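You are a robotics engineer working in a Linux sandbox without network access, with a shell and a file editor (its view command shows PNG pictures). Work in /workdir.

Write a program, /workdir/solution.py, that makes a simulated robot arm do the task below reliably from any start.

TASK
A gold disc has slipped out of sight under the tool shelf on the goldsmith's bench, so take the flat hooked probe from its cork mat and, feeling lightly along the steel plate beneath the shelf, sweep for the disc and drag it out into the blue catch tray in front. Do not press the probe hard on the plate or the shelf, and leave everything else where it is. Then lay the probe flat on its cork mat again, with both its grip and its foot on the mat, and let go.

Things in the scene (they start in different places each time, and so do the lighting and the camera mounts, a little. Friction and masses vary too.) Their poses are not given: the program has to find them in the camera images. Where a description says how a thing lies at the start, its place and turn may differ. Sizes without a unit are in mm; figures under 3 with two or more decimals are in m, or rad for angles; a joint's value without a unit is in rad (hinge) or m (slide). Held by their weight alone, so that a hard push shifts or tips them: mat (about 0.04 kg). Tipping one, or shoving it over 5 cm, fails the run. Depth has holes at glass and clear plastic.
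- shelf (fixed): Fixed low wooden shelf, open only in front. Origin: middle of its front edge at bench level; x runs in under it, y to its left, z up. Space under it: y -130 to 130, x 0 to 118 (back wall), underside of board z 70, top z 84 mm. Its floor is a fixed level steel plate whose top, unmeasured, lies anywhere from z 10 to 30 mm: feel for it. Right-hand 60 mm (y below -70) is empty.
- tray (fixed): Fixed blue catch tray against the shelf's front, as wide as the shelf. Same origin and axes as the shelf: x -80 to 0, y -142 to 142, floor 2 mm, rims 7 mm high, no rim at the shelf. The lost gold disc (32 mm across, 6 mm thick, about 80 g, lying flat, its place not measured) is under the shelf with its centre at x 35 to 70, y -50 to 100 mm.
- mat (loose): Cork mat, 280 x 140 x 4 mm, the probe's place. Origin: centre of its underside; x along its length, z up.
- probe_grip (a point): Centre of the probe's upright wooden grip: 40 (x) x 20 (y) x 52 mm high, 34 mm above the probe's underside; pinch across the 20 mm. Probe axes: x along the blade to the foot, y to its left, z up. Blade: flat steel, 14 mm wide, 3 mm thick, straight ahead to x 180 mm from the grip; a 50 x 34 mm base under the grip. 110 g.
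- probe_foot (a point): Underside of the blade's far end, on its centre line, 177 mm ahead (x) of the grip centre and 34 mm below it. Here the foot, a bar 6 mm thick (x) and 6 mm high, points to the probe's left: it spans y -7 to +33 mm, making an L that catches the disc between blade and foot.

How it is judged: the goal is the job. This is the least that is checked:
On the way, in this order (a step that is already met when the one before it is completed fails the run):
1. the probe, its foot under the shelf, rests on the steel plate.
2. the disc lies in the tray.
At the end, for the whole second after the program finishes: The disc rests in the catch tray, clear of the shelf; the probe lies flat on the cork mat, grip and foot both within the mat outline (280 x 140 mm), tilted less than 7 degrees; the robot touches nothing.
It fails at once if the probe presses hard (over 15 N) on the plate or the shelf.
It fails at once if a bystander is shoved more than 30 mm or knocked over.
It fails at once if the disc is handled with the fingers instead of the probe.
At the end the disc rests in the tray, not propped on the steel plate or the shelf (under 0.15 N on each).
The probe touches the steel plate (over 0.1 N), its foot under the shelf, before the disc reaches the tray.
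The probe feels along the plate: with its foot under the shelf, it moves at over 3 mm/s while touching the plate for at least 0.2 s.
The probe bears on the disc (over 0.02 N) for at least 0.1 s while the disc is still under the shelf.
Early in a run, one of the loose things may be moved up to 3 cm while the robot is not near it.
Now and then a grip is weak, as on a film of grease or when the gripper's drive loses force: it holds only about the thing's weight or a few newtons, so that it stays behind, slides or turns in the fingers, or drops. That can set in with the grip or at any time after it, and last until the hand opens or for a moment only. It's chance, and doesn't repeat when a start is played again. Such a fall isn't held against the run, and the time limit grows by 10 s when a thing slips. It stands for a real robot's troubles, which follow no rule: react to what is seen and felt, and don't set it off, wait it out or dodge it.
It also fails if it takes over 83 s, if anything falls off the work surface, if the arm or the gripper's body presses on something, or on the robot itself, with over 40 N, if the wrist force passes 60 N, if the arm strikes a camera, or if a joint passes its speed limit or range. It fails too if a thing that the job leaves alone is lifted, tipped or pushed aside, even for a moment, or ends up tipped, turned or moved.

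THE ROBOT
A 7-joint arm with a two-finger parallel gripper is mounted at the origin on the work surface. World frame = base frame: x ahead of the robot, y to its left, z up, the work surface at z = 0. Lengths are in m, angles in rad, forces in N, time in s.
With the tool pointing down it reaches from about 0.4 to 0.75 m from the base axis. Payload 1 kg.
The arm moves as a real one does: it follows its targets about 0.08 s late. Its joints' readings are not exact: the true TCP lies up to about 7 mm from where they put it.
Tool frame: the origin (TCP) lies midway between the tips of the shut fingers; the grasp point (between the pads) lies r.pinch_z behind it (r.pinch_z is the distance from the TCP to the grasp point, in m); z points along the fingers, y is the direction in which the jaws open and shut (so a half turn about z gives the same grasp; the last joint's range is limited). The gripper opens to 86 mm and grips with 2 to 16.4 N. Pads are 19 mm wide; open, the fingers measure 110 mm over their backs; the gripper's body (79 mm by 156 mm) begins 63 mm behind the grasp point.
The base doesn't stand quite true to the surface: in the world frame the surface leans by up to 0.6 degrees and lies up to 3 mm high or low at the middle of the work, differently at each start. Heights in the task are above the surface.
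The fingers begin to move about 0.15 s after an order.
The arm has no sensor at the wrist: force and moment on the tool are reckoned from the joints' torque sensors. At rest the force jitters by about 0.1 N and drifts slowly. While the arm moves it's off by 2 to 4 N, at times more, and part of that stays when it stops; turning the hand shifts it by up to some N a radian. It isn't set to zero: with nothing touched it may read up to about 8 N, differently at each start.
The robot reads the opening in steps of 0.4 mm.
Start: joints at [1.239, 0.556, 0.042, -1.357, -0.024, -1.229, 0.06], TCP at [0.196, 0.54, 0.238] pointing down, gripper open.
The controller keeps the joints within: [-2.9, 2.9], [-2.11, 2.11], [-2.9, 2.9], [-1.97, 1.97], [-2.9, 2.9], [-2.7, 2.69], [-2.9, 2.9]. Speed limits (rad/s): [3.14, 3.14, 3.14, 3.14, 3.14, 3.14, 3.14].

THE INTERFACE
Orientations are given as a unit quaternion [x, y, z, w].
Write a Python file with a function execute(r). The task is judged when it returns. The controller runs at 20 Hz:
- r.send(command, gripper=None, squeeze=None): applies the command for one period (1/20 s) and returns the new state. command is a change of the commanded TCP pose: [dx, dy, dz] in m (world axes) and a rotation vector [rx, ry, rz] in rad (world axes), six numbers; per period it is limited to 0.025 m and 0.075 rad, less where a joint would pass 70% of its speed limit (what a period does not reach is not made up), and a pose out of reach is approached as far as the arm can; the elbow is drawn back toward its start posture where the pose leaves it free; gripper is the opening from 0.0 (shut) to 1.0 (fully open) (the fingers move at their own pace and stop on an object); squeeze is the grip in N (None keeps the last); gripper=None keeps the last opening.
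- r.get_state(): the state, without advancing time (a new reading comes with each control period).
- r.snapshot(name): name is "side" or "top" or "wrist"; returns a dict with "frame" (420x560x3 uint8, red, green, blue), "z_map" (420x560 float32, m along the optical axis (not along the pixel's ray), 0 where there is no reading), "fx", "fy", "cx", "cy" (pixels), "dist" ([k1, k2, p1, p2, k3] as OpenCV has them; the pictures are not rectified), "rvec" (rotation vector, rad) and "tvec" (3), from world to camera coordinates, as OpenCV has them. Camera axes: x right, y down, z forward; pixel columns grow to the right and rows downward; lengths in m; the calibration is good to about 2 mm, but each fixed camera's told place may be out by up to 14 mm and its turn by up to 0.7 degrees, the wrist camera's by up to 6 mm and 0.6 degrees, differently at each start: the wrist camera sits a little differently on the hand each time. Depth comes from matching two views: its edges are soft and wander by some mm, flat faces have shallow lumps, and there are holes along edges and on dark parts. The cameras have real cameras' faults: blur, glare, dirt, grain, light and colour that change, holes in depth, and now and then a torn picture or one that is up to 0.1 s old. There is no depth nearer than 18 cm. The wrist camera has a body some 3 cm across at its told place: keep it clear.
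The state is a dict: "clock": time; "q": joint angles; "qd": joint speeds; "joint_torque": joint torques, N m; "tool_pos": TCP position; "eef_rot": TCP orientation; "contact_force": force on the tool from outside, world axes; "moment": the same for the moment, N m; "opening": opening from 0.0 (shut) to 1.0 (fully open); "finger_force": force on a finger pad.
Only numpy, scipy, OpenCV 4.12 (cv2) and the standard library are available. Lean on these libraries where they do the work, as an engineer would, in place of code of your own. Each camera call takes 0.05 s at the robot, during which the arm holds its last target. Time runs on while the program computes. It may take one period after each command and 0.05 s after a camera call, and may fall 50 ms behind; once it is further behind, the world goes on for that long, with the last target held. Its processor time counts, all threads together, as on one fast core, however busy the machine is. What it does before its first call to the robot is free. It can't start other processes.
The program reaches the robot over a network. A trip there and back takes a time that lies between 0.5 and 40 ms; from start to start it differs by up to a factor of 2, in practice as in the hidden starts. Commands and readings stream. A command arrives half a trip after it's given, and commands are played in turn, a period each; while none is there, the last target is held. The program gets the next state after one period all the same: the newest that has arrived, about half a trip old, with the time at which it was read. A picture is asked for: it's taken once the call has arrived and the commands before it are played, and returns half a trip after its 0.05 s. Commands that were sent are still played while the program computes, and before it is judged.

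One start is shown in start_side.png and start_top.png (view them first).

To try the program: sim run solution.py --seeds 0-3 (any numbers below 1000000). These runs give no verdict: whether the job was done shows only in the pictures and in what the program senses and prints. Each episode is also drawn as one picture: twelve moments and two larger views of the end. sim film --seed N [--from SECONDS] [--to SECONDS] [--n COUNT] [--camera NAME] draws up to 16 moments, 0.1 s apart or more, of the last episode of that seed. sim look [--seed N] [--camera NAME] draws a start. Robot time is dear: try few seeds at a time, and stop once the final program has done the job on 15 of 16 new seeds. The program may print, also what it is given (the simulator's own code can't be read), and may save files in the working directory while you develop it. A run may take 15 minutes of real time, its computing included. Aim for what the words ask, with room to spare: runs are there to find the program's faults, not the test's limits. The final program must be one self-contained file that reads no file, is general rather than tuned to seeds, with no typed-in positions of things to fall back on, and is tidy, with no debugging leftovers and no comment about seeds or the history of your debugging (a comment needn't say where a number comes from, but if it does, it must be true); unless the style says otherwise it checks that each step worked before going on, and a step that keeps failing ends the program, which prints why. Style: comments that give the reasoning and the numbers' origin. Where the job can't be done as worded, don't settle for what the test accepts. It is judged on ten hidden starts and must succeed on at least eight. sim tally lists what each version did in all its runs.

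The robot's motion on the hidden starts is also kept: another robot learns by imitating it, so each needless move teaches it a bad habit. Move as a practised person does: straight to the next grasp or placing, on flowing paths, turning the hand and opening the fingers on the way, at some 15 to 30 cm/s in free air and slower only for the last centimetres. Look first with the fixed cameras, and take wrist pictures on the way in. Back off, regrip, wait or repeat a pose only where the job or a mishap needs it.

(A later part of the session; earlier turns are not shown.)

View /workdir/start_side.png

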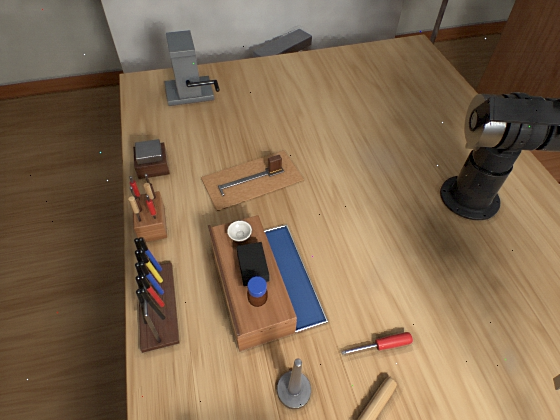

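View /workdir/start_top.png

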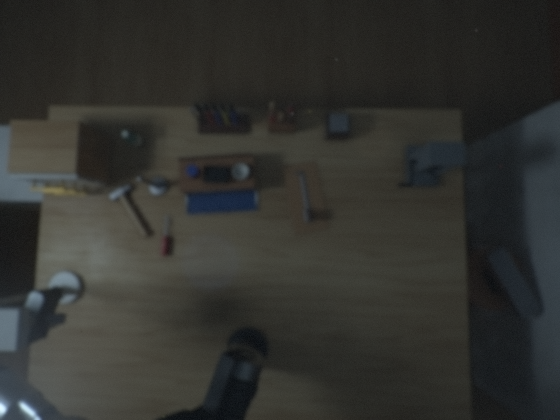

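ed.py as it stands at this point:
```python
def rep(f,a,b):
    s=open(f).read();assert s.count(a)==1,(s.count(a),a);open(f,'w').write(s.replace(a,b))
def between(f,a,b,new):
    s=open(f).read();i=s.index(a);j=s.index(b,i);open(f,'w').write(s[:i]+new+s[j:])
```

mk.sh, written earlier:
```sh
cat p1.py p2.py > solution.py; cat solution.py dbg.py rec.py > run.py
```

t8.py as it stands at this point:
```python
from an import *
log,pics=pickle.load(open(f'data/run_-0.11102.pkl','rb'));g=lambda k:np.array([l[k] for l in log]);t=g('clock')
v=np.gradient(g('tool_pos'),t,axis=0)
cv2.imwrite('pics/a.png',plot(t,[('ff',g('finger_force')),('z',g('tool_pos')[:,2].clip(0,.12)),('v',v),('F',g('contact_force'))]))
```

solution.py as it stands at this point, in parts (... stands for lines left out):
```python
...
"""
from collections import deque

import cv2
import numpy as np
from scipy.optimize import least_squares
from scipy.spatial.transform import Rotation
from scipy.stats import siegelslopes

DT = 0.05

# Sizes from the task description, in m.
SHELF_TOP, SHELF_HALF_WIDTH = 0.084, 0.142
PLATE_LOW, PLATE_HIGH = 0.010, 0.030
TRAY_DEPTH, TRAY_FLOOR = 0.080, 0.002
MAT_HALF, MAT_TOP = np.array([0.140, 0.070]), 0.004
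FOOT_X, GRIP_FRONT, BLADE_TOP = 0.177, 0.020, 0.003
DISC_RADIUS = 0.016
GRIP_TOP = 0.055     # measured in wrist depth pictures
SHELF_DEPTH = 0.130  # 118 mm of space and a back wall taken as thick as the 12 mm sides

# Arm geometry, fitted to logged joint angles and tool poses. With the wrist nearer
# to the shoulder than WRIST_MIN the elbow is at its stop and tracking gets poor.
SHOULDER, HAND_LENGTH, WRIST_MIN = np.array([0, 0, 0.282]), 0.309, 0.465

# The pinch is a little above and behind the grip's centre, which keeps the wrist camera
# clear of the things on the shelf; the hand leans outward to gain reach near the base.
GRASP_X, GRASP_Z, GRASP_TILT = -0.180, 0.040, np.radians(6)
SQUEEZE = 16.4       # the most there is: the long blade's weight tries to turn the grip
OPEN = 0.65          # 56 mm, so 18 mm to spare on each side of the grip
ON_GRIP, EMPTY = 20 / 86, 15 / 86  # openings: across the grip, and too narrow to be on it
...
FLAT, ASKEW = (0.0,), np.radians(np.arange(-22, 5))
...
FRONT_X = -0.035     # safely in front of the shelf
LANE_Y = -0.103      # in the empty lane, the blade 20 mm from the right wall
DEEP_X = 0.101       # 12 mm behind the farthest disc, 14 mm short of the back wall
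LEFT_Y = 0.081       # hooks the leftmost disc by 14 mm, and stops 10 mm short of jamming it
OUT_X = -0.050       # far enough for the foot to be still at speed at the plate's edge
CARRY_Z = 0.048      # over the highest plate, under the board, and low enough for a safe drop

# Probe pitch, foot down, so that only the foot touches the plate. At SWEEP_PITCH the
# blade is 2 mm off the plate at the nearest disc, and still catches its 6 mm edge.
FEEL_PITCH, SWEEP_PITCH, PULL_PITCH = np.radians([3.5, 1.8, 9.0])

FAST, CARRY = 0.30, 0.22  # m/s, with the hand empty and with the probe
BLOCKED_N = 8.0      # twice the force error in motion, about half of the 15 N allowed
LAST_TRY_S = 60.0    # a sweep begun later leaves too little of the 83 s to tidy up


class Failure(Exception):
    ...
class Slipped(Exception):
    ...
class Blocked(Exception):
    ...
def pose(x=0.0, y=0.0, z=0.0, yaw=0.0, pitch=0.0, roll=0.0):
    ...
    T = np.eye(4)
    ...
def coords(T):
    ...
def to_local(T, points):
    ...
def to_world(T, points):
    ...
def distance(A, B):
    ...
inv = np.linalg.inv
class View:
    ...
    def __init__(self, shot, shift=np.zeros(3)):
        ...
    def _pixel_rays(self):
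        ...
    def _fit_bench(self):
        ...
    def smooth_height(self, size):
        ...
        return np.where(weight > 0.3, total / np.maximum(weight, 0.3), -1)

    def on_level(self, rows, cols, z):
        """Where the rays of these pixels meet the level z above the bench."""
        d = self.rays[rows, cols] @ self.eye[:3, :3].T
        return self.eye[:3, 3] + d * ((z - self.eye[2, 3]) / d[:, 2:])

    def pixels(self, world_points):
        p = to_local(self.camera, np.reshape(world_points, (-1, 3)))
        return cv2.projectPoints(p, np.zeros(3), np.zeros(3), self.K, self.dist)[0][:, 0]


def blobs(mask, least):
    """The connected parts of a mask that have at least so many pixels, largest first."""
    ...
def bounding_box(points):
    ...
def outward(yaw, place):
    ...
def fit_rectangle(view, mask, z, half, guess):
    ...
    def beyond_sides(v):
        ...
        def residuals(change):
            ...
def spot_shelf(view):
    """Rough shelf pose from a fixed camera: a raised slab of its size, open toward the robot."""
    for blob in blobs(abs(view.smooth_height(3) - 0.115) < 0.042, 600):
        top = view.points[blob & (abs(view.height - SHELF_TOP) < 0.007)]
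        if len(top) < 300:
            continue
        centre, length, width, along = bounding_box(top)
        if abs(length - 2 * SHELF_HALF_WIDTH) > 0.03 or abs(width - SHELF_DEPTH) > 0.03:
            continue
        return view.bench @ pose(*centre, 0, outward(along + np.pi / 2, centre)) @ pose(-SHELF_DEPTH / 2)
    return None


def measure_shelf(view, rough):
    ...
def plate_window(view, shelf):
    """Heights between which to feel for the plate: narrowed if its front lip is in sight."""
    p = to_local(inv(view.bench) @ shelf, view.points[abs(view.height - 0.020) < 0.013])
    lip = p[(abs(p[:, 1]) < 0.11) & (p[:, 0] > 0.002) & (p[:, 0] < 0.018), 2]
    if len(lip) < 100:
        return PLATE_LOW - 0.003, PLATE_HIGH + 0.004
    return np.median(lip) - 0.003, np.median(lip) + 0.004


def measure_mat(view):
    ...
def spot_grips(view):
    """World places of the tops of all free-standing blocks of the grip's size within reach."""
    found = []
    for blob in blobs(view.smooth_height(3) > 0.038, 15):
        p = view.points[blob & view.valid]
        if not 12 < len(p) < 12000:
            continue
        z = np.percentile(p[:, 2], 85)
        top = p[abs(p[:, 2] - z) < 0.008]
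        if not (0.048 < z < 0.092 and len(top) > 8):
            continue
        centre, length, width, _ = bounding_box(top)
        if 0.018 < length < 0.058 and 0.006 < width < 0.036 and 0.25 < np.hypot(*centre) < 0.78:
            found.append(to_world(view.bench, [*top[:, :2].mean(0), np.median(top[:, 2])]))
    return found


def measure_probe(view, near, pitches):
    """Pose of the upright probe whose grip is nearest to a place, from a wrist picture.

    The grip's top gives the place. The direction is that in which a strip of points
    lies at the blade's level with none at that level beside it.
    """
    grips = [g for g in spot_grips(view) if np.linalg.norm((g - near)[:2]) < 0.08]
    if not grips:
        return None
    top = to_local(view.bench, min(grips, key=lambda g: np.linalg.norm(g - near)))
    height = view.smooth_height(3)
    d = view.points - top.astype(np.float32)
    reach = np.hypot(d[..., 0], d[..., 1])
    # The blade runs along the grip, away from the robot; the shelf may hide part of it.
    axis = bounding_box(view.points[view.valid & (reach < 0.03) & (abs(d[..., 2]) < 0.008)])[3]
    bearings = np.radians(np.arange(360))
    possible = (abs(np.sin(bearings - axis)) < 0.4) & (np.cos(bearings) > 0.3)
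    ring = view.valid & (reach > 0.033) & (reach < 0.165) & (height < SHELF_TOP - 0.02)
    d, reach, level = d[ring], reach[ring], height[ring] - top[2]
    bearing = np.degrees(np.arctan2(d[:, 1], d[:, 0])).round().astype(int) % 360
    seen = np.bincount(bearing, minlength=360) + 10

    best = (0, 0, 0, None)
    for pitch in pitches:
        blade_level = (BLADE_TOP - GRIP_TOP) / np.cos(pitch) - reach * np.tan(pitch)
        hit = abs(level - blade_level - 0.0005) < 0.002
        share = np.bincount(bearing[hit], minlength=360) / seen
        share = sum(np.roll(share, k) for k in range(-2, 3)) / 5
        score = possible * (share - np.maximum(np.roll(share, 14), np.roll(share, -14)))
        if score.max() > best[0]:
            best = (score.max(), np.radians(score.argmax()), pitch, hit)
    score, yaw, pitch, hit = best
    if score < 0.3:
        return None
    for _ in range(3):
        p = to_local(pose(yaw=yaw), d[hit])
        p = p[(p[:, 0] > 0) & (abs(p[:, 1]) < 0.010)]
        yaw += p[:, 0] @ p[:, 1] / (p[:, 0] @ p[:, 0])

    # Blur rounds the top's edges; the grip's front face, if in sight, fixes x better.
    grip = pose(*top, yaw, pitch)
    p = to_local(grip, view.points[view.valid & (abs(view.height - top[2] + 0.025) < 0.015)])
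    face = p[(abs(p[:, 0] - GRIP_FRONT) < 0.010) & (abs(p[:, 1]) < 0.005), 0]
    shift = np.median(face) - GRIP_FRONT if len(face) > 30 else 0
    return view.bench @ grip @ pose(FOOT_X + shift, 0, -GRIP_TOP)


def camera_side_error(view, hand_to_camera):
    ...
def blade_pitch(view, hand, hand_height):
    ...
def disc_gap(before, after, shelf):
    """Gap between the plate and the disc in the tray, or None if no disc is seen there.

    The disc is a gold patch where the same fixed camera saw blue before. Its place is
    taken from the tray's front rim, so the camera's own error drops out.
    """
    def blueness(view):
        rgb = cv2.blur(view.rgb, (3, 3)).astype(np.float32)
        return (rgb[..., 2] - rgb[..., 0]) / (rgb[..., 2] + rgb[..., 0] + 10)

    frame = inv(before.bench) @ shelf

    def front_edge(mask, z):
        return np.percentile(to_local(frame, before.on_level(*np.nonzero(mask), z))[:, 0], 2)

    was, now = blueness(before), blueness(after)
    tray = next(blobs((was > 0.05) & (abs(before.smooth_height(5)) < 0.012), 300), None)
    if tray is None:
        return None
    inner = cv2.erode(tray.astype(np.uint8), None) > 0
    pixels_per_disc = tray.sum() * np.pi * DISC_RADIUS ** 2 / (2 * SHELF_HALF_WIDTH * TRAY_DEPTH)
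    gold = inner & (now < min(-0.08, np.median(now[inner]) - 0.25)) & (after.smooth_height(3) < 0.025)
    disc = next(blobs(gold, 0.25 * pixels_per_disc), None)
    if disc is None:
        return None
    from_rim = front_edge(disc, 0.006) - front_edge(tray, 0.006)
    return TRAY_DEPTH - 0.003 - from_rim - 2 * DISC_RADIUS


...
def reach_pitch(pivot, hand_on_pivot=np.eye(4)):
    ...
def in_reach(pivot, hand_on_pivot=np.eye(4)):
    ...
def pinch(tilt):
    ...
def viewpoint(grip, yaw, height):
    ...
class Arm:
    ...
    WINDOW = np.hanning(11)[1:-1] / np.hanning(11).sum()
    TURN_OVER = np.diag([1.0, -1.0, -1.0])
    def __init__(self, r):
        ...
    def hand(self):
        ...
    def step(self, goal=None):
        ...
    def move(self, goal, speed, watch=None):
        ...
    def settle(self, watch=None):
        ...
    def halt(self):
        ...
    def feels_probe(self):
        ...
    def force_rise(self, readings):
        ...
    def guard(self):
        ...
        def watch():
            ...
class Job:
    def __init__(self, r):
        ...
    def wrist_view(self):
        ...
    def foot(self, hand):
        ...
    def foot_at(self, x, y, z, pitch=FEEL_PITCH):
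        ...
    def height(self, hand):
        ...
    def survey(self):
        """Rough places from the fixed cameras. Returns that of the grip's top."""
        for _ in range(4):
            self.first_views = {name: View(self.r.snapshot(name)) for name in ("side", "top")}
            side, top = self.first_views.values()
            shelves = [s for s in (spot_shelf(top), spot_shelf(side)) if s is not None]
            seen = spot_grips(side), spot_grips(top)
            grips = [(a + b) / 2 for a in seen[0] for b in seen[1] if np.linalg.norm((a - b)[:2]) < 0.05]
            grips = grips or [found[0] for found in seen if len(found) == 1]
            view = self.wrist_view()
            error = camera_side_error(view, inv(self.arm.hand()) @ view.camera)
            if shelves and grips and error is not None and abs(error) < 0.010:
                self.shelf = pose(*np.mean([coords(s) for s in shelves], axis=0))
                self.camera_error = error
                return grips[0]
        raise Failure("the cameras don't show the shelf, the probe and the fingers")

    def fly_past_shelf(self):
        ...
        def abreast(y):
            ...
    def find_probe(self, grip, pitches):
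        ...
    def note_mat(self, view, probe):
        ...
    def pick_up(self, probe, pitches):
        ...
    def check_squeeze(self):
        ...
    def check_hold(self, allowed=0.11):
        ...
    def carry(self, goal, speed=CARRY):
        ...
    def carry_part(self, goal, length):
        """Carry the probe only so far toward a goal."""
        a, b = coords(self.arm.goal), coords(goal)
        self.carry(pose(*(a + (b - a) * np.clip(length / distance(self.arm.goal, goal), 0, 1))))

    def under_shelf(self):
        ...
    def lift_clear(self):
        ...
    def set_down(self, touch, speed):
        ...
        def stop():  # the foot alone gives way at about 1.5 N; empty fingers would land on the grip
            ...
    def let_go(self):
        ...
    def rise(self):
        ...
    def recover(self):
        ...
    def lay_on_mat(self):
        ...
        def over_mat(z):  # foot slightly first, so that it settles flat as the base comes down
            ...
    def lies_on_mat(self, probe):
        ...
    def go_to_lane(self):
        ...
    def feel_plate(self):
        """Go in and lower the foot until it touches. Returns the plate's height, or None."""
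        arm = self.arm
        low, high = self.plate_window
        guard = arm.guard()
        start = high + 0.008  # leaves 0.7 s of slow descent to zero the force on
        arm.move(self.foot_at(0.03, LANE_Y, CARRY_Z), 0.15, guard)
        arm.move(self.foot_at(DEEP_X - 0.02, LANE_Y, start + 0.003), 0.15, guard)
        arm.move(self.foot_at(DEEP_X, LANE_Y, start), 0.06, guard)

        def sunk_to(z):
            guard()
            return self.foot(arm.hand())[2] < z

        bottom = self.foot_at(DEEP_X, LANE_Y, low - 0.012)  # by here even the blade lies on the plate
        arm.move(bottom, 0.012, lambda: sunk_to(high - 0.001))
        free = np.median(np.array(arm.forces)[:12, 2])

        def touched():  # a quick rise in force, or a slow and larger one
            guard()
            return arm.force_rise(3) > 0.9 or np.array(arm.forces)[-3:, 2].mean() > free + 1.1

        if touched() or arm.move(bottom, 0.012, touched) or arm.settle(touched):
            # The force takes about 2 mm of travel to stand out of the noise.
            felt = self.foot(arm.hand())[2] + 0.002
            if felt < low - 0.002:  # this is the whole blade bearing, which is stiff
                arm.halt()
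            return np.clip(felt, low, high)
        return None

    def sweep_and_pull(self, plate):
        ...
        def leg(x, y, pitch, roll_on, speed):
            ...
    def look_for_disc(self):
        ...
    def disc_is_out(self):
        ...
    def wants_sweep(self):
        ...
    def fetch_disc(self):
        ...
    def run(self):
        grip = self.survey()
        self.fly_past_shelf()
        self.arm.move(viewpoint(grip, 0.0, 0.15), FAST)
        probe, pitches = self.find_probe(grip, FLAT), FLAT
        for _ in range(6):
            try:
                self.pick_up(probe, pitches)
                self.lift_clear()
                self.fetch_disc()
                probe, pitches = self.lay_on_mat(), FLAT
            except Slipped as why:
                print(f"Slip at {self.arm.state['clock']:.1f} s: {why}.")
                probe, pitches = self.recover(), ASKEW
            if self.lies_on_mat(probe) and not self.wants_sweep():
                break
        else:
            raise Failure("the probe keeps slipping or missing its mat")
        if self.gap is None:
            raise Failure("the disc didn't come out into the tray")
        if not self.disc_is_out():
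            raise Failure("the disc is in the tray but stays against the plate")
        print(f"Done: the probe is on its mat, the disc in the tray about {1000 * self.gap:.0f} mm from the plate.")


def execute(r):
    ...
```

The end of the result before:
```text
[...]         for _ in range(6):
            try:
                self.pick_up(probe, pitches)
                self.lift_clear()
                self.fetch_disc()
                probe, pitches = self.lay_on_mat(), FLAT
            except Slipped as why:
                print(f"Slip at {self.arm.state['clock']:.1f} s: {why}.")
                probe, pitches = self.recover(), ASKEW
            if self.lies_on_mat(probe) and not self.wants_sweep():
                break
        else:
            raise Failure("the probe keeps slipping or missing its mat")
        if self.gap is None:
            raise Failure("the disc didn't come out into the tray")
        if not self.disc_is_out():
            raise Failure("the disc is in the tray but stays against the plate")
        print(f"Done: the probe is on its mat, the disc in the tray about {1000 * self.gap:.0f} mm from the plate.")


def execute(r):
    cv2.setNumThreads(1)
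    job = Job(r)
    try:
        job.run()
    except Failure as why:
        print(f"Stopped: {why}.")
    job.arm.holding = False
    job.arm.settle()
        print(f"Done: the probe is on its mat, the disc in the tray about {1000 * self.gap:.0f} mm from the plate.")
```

```bash
cd /workdir; python3 - <<'E'
from ed import *
rep('p1.py',"from scipy.stats import siegelslopes\n","")
rep('p1.py',"TRAY_DEPTH, TRAY_FLOOR = 0.080, 0.002","TRAY_DEPTH = 0.080")
between('p1.py',"\n    def pixels","\n\ndef blobs","")
rep('p1.py',"the elbow is at its stop and","the elbow nears its stop and")
rep('p1.py',"    for blob in blobs(abs(view.smooth_height(3) - 0.115)","    # The band runs from just under the top to over the tallest thing on it (145 mm as measured).\n    for blob in blobs(abs(view.smooth_height(3) - 0.115)")
rep('p1.py',"    return np.median(lip) - 0.003","    # The few mm allow for the camera's and the arm's errors; touch settles it.\n    return np.median(lip) - 0.003")
rep('p1.py','''free-standing blocks of the grip's size within reach."""''','''free-standing blocks of the grip's size within reach.

    The limits around 40 x 20 mm are wide because the fixed cameras blur it, and those
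    on height cover a probe on the bench as well as one on the highest plate.
    """''')
rep('p1.py',"    return TRAY_DEPTH - 0.003 - from_rim - 2 * DISC_RADIUS","    return TRAY_DEPTH - 0.003 - from_rim - 2 * DISC_RADIUS  # the rim is taken as 3 mm thick")
rep('p1.py',"    for _ in range(3):\n        p = to_local(pose(yaw=yaw)","    for _ in range(3):  # least-squares line from the grip through the blade's points\n        p = to_local(pose(yaw=yaw)")
rep('p1.py',"still catches its 6 mm edge.\n","still catches its 6 mm edge.\n# At PULL_PITCH the probe's base is 28 mm above the plate's level.\n")
rep('p2.py',"        self.carry(pose(*(a + (b - a) * np.clip(length / distance(self.arm.goal, goal), 0, 1))))","        share = np.clip(length / max(distance(self.arm.goal, goal), 1e-6), 0, 1)\n        self.carry(pose(*(a + (b - a) * share)))")
rep('p2.py','''            if shelves and grips and error is not None and abs(error) < 0.010:
''','''            if error is not None and abs(error) < 0.010:  # else the path's margins must absorb it
                self.camera_error = error
            if shelves and grips:
''')
rep('p2.py',"                self.camera_error = error\n                return grips[0]","                return grips[0]")
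rep('p2.py',"the cameras don't show the shelf, the probe and the fingers","the fixed cameras don't show both the shelf and the probe")
rep('p2.py','''print(f"Done: the probe is on its mat, the disc in the tray about {1000 * self.gap:.0f} mm from the plate.")''','''print(f"Done: probe on its mat, disc in the tray about {1000 * self.gap:.0f} mm from the plate.")''')
rep('p2.py',"# leaves 0.7 s of slow descent","# leaves about 0.7 s of slow descent")
E
sh mk.sh; python3 -c "import solution"; sim run solution.py --seeds 100-107
```

```text
seed 100: ran (19.13 s)
  peaks (forces smoothed over 0.04 s; joint_speed as a share of its limit): {'wrist_N': 6.89, 'joint_speed': 0.26}
  printed:
    Done: probe on its mat, disc in the tray about 26 mm from the plate.
seed 101: ran (19.19 s)
  peaks (forces smoothed over 0.04 s; joint_speed as a share of its limit): {'wrist_N': 5.24, 'joint_speed': 0.25}
  printed:
    Done: probe on its mat, disc in the tray about 16 mm from the plate.
seed 102: ran (18.75 s)
  peaks (forces smoothed over 0.04 s; joint_speed as a share of its limit): {'wrist_N': 4.79, 'joint_speed': 0.28}
  printed:
    Done: probe on its mat, disc in the tray about 15 mm from the plate.
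seed 103: ran (18.87 s)
  peaks (forces smoothed over 0.04 s; joint_speed as a share of its limit): {'wrist_N': 5.14, 'joint_speed': 0.28}
  printed:
    Done: probe on its mat, disc in the tray about 22 mm from the plate.
seed 104: ran (19.63 s)
  peaks (forces smoothed over 0.04 s; joint_speed as a share of its limit): {'wrist_N': 4.56, 'joint_speed': 0.25}
  printed:
    Done: probe on its mat, disc in the tray about 15 mm from the plate.
seed 105: ran (18.47 s, 0.06 s of it while the program computed)
  peaks (forces smoothed over 0.04 s; joint_speed as a share of its limit): {'wrist_N': 4.66, 'joint_speed': 0.26}
  printed:
    Done: probe on its mat, disc in the tray about 16 mm from the plate.
seed 106: ran (19.22 s, 0.07 s of it while the program computed)
  peaks (forces smoothed over 0.04 s; joint_speed as a share of its limit): {'wrist_N': 4.93, 'joint_speed': 0.27}
  printed:
    Done: probe on its mat, disc in the tray about 14 mm from the plate.
seed 107: ran (18.82 s, 0.06 s of it while the program computed)
  peaks (forces smoothed over 0.04 s; joint_speed as a share of its limit): {'wrist_N': 6.01, 'joint_speed': 0.24}
  printed:
    Done: probe on its mat, disc in the tray about 14 mm from the plate.
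seed 100 drawn, picture: /workdir/pics/film_41_100.png
seed 101 drawn, picture: /workdir/pics/film_41_101.png
seed 102 drawn, picture: /workdir/pics/film_41_102.png
seed 103 drawn, picture: /workdir/pics/film_41_103.png
seed 104 drawn, picture: /workdir/pics/film_41_104.png
seed 105 drawn, picture: /workdir/pics/film_41_105.png
seed 106 drawn, picture: /workdir/pics/film_41_106.png
seed 107 drawn, picture: /workdir/pics/film_41_107.png
8 run
```

```bash
cd /workdir; sim run solution.py --seeds 108-115 | grep -v drawn; python3 - <<'E'
import cv2,glob,numpy as np
im=[]
for s in range(100,116):
    x=cv2.imread(glob.glob(f'pics/film_*_{s}.png')[-1]);a=cv2.resize(x[780:1010,700:1050],(456,300));b=np.hstack([x[45:225,70:298],x[495:675,970:1198]]);cv2.putText(a,str(s),(5,290),0,.7,(0,0,255),2);im.append(np.vstack([a,b]))
cv2.imwrite('pics/a.png',np.vstack([np.hstack(im[i:i+4]) for i in range(0,16,4)]))
E
sim tally | tail -8
```

View /workdir/pics/a.png

```text
seed 108: ran (20.71 s)
  peaks (forces smoothed over 0.04 s; joint_speed as a share of its limit): {'wrist_N': 5.33, 'joint_speed': 0.24}
  printed:
    Done: probe on its mat, disc in the tray about 19 mm from the plate.
seed 109: ran (20.81 s)
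  peaks (forces smoothed over 0.04 s; joint_speed as a share of its limit): {'wrist_N': 8.62, 'joint_speed': 0.27}
  printed:
    Done: probe on its mat, disc in the tray about 15 mm from the plate.
seed 110: ran (19.44 s)
  peaks (forces smoothed over 0.04 s; joint_speed as a share of its limit): {'wrist_N': 5.53, 'joint_speed': 0.26}
  printed:
    Done: probe on its mat, disc in the tray about 17 mm from the plate.
seed 111: ran (20.21 s)
  peaks (forces smoothed over 0.04 s; joint_speed as a share of its limit): {'wrist_N': 4.78, 'joint_speed': 0.25}
  printed:
    Done: probe on its mat, disc in the tray about 14 mm from the plate.
seed 112: ran (22.84 s)
  peaks (forces smoothed over 0.04 s; joint_speed as a share of its limit): {'wrist_N': 5.41, 'joint_speed': 0.27}
  printed:
    Slip at 6.0 s: the gripper has lost its force.
    Done: probe on its mat, disc in the tray about 20 mm from the plate.
seed 113: ran (19.43 s)
  peaks (forces smoothed over 0.04 s; joint_speed as a share of its limit): {'wrist_N': 6.3, 'joint_speed': 0.26}
  printed:
    Done: probe on its mat, disc in the tray about 19 mm from the plate.
seed 114: ran (18.56 s)
  peaks (forces smoothed over 0.04 s; joint_speed as a share of its limit): {'wrist_N': 4.46, 'joint_speed': 0.25}
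  printed:
    Done: probe on its mat, disc in the tray about 17 mm from the plate.
seed 115: ran (17.73 s)
  peaks (forces smoothed over 0.04 s; joint_speed as a share of its limit): {'wrist_N': 4.9, 'joint_speed': 0.28}
  printed:
    Done: probe on its mat, disc in the tray about 21 mm from the plate.
8 run
version 10, runf.py: 1 runs, on seeds 14; peak wrist force 5 N, highest fall 6 mm, largest shift of a thing to be left alone 0 mm
version 11, runf.py: 1 runs, on seeds 14; peak wrist force 5 N, highest fall 9 mm, largest shift of a thing to be left alone 0 mm
version 12, runf.py: 1 runs, on seeds 11; peak wrist force 50 N, highest fall 39 mm, largest shift of a thing to be left alone 0 mm
version 13, run.py: 4 runs, on seeds 15-18; peak wrist force 8 N, highest fall 7 mm, largest shift of a thing to be left alone 0 mm
version 14, runf.py: 1 runs, on seeds 14; peak wrist force 8 N, highest fall 7 mm, largest shift of a thing to be left alone 0 mm
version 15, runf.py: 1 runs, on seeds 11; peak wrist force 4 N, highest fall 35 mm, largest shift of a thing to be left alone 0 mm
version 16, runf.py: 1 runs, on seeds 1; peak wrist force 9 N, highest fall 7 mm, largest shift of a thing to be left alone 0 mm
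version 17, solution.py as it stands: 16 runs, on seeds 100-115; peak wrist force 9 N, highest fall 9 mm, largest shift of a thing to be left alone 0 mm
```

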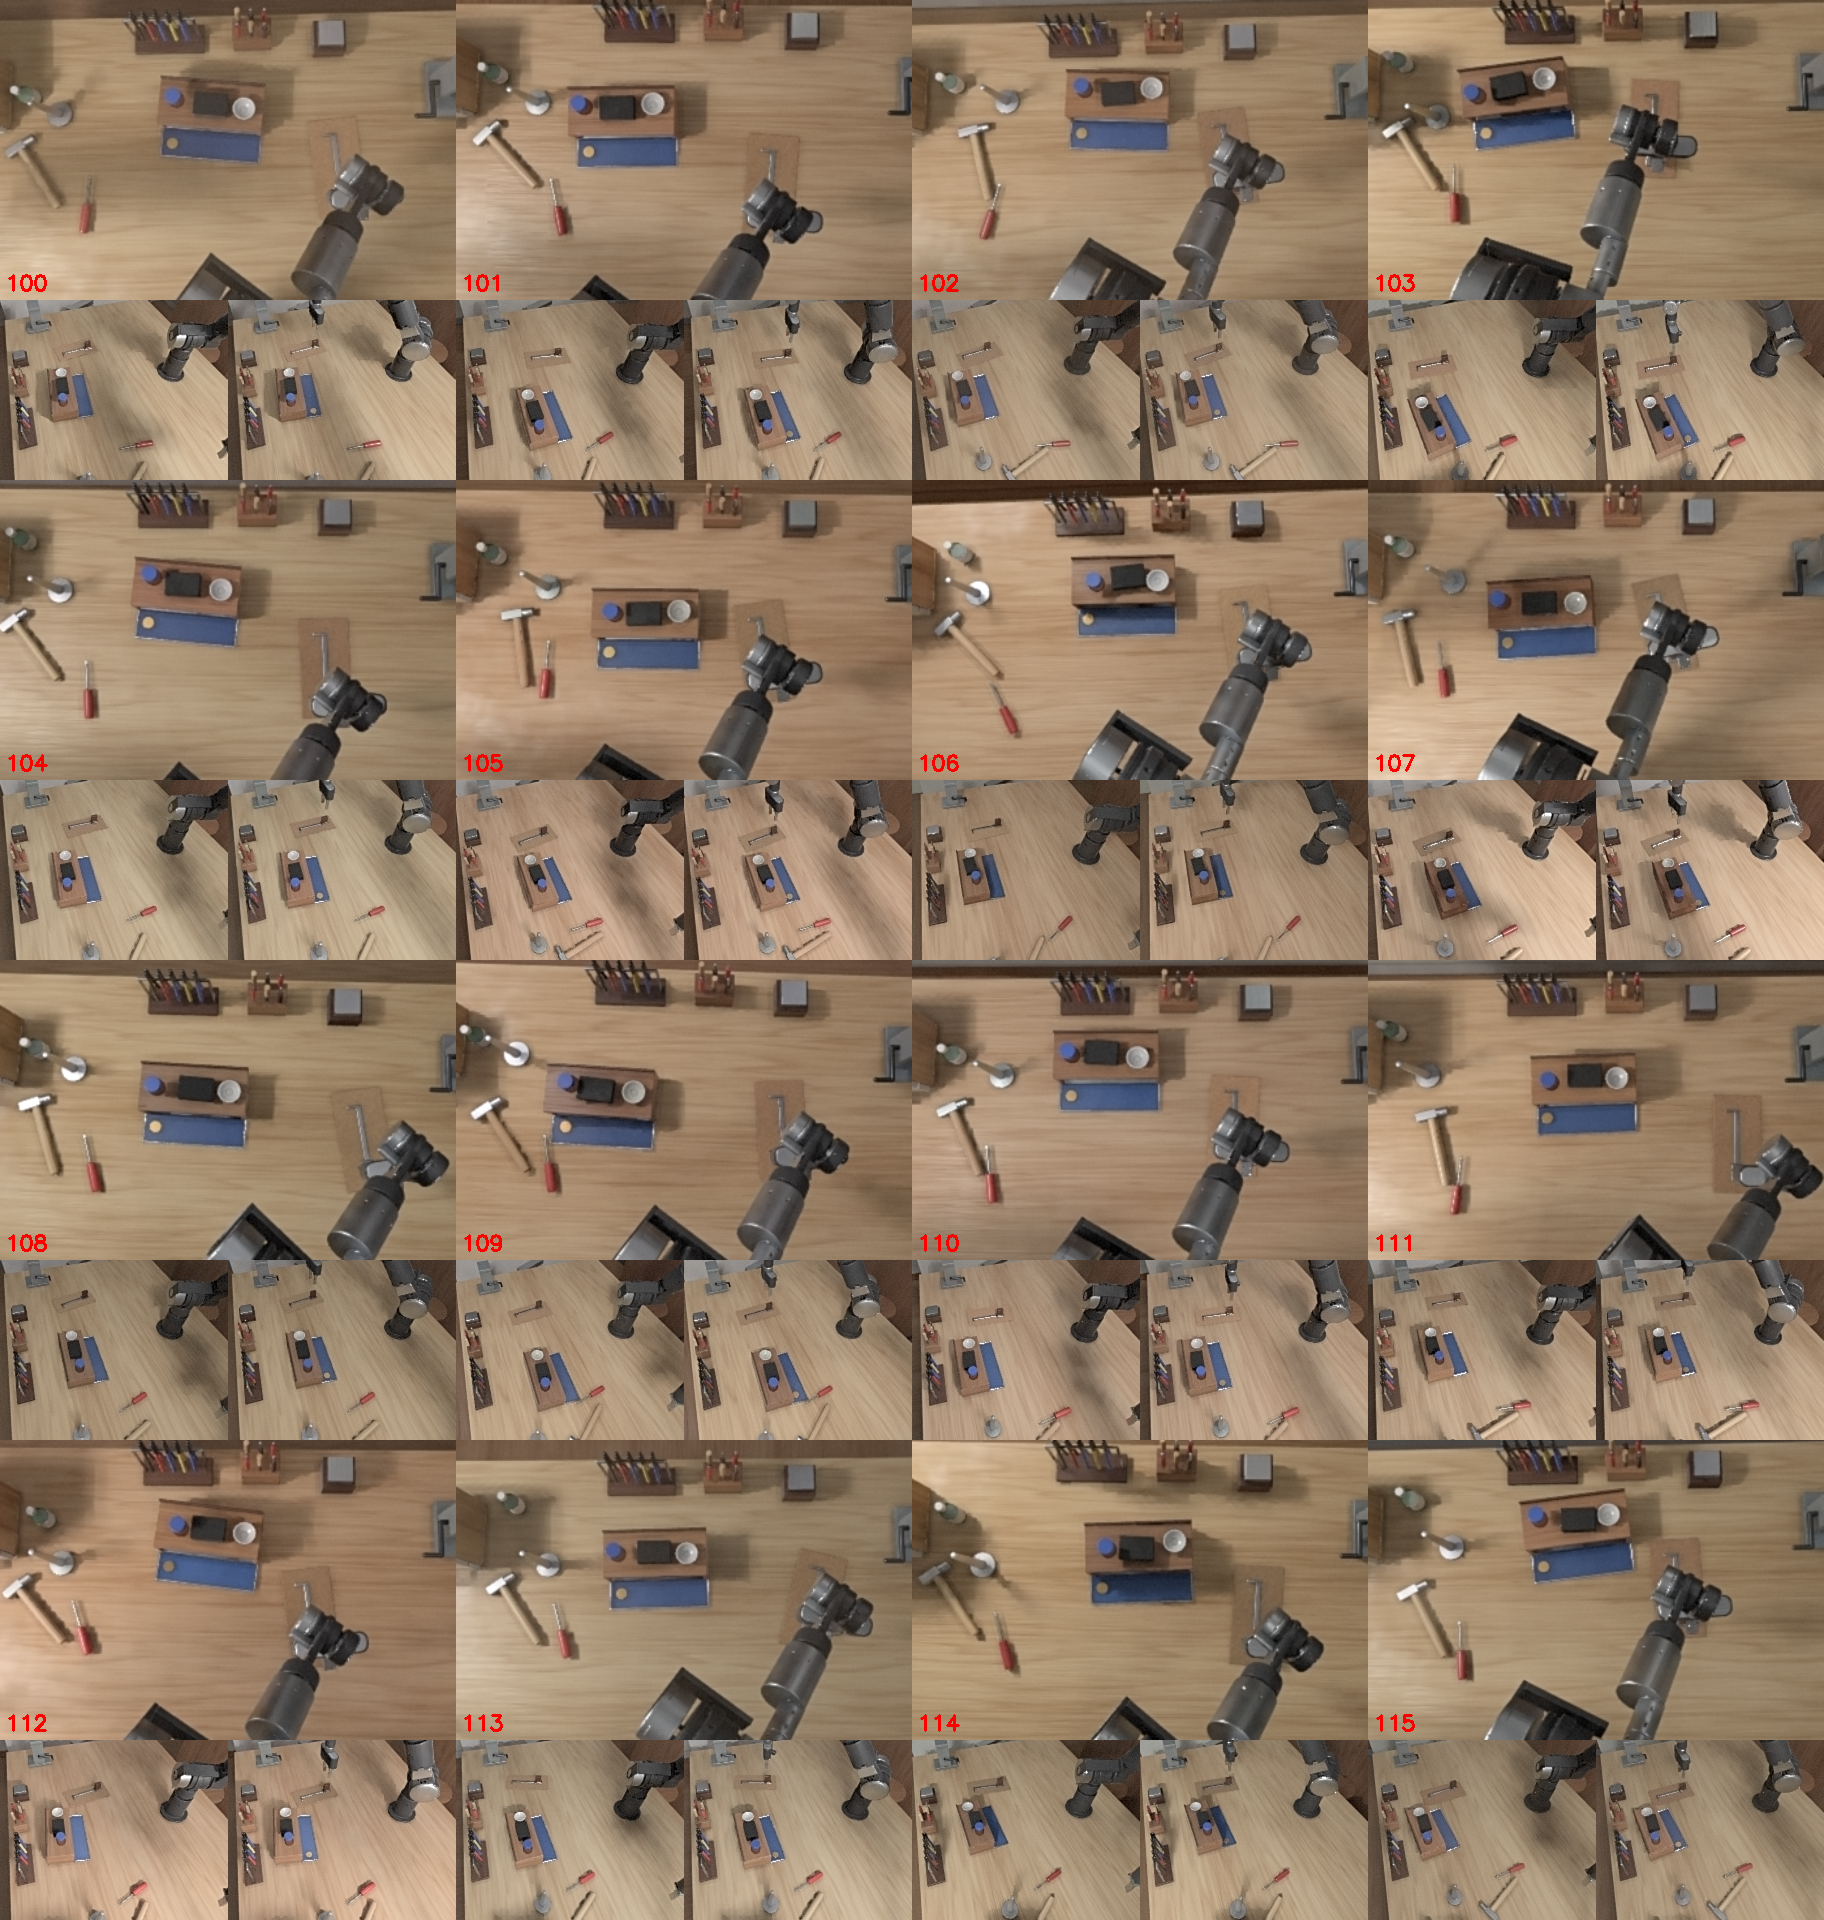

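```bash
cd /workdir; sim tally; grep -n -i -E "seed|open\(|pickle|debug" solution.py; mkdir -p dev; for f in *.py *.sh; do [ $f = solution.py ] || mv $f dev/; done; mv data dev/; ls; wc -l solution.py
```

```text
versions 1-5: 19 runs
version 6, runf.py: 1 runs, on seeds 9; peak wrist force 10 N, highest fall 6 mm, largest shift of a thing to be left alone 0 mm
version 7, runf.py: 1 runs, on seeds 11; peak wrist force 4 N, highest fall 37 mm, largest shift of a thing to be left alone 0 mm
version 8, runf.py: 1 runs, on seeds 12; peak wrist force 9 N, highest fall 6 mm, largest shift of a thing to be left alone 0 mm
version 9, runf.py: 1 runs, on seeds 13; peak wrist force 7 N, highest fall 4 mm, largest shift of a thing to be left alone 0 mm
version 10, runf.py: 1 runs, on seeds 14; peak wrist force 5 N, highest fall 6 mm, largest shift of a thing to be left alone 0 mm
version 11, runf.py: 1 runs, on seeds 14; peak wrist force 5 N, highest fall 9 mm, largest shift of a thing to be left alone 0 mm
version 12, runf.py: 1 runs, on seeds 11; peak wrist force 50 N, highest fall 39 mm, largest shift of a thing to be left alone 0 mm
version 13, run.py: 4 runs, on seeds 15-18; peak wrist force 8 N, highest fall 7 mm, largest shift of a thing to be left alone 0 mm
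version 14, runf.py: 1 runs, on seeds 14; peak wrist force 8 N, highest fall 7 mm, largest shift of a thing to be left alone 0 mm
version 15, runf.py: 1 runs, on seeds 11; peak wrist force 4 N, highest fall 35 mm, largest shift of a thing to be left alone 0 mm
version 16, runf.py: 1 runs, on seeds 1; peak wrist force 9 N, highest fall 7 mm, largest shift of a thing to be left alone 0 mm
version 17, solution.py as it stands: 16 runs, on seeds 100-115; peak wrist force 9 N, highest fall 9 mm, largest shift of a thing to be left alone 0 mm
dev
pics
solution.py
start_side.png
start_top.png
925 solution.py
```

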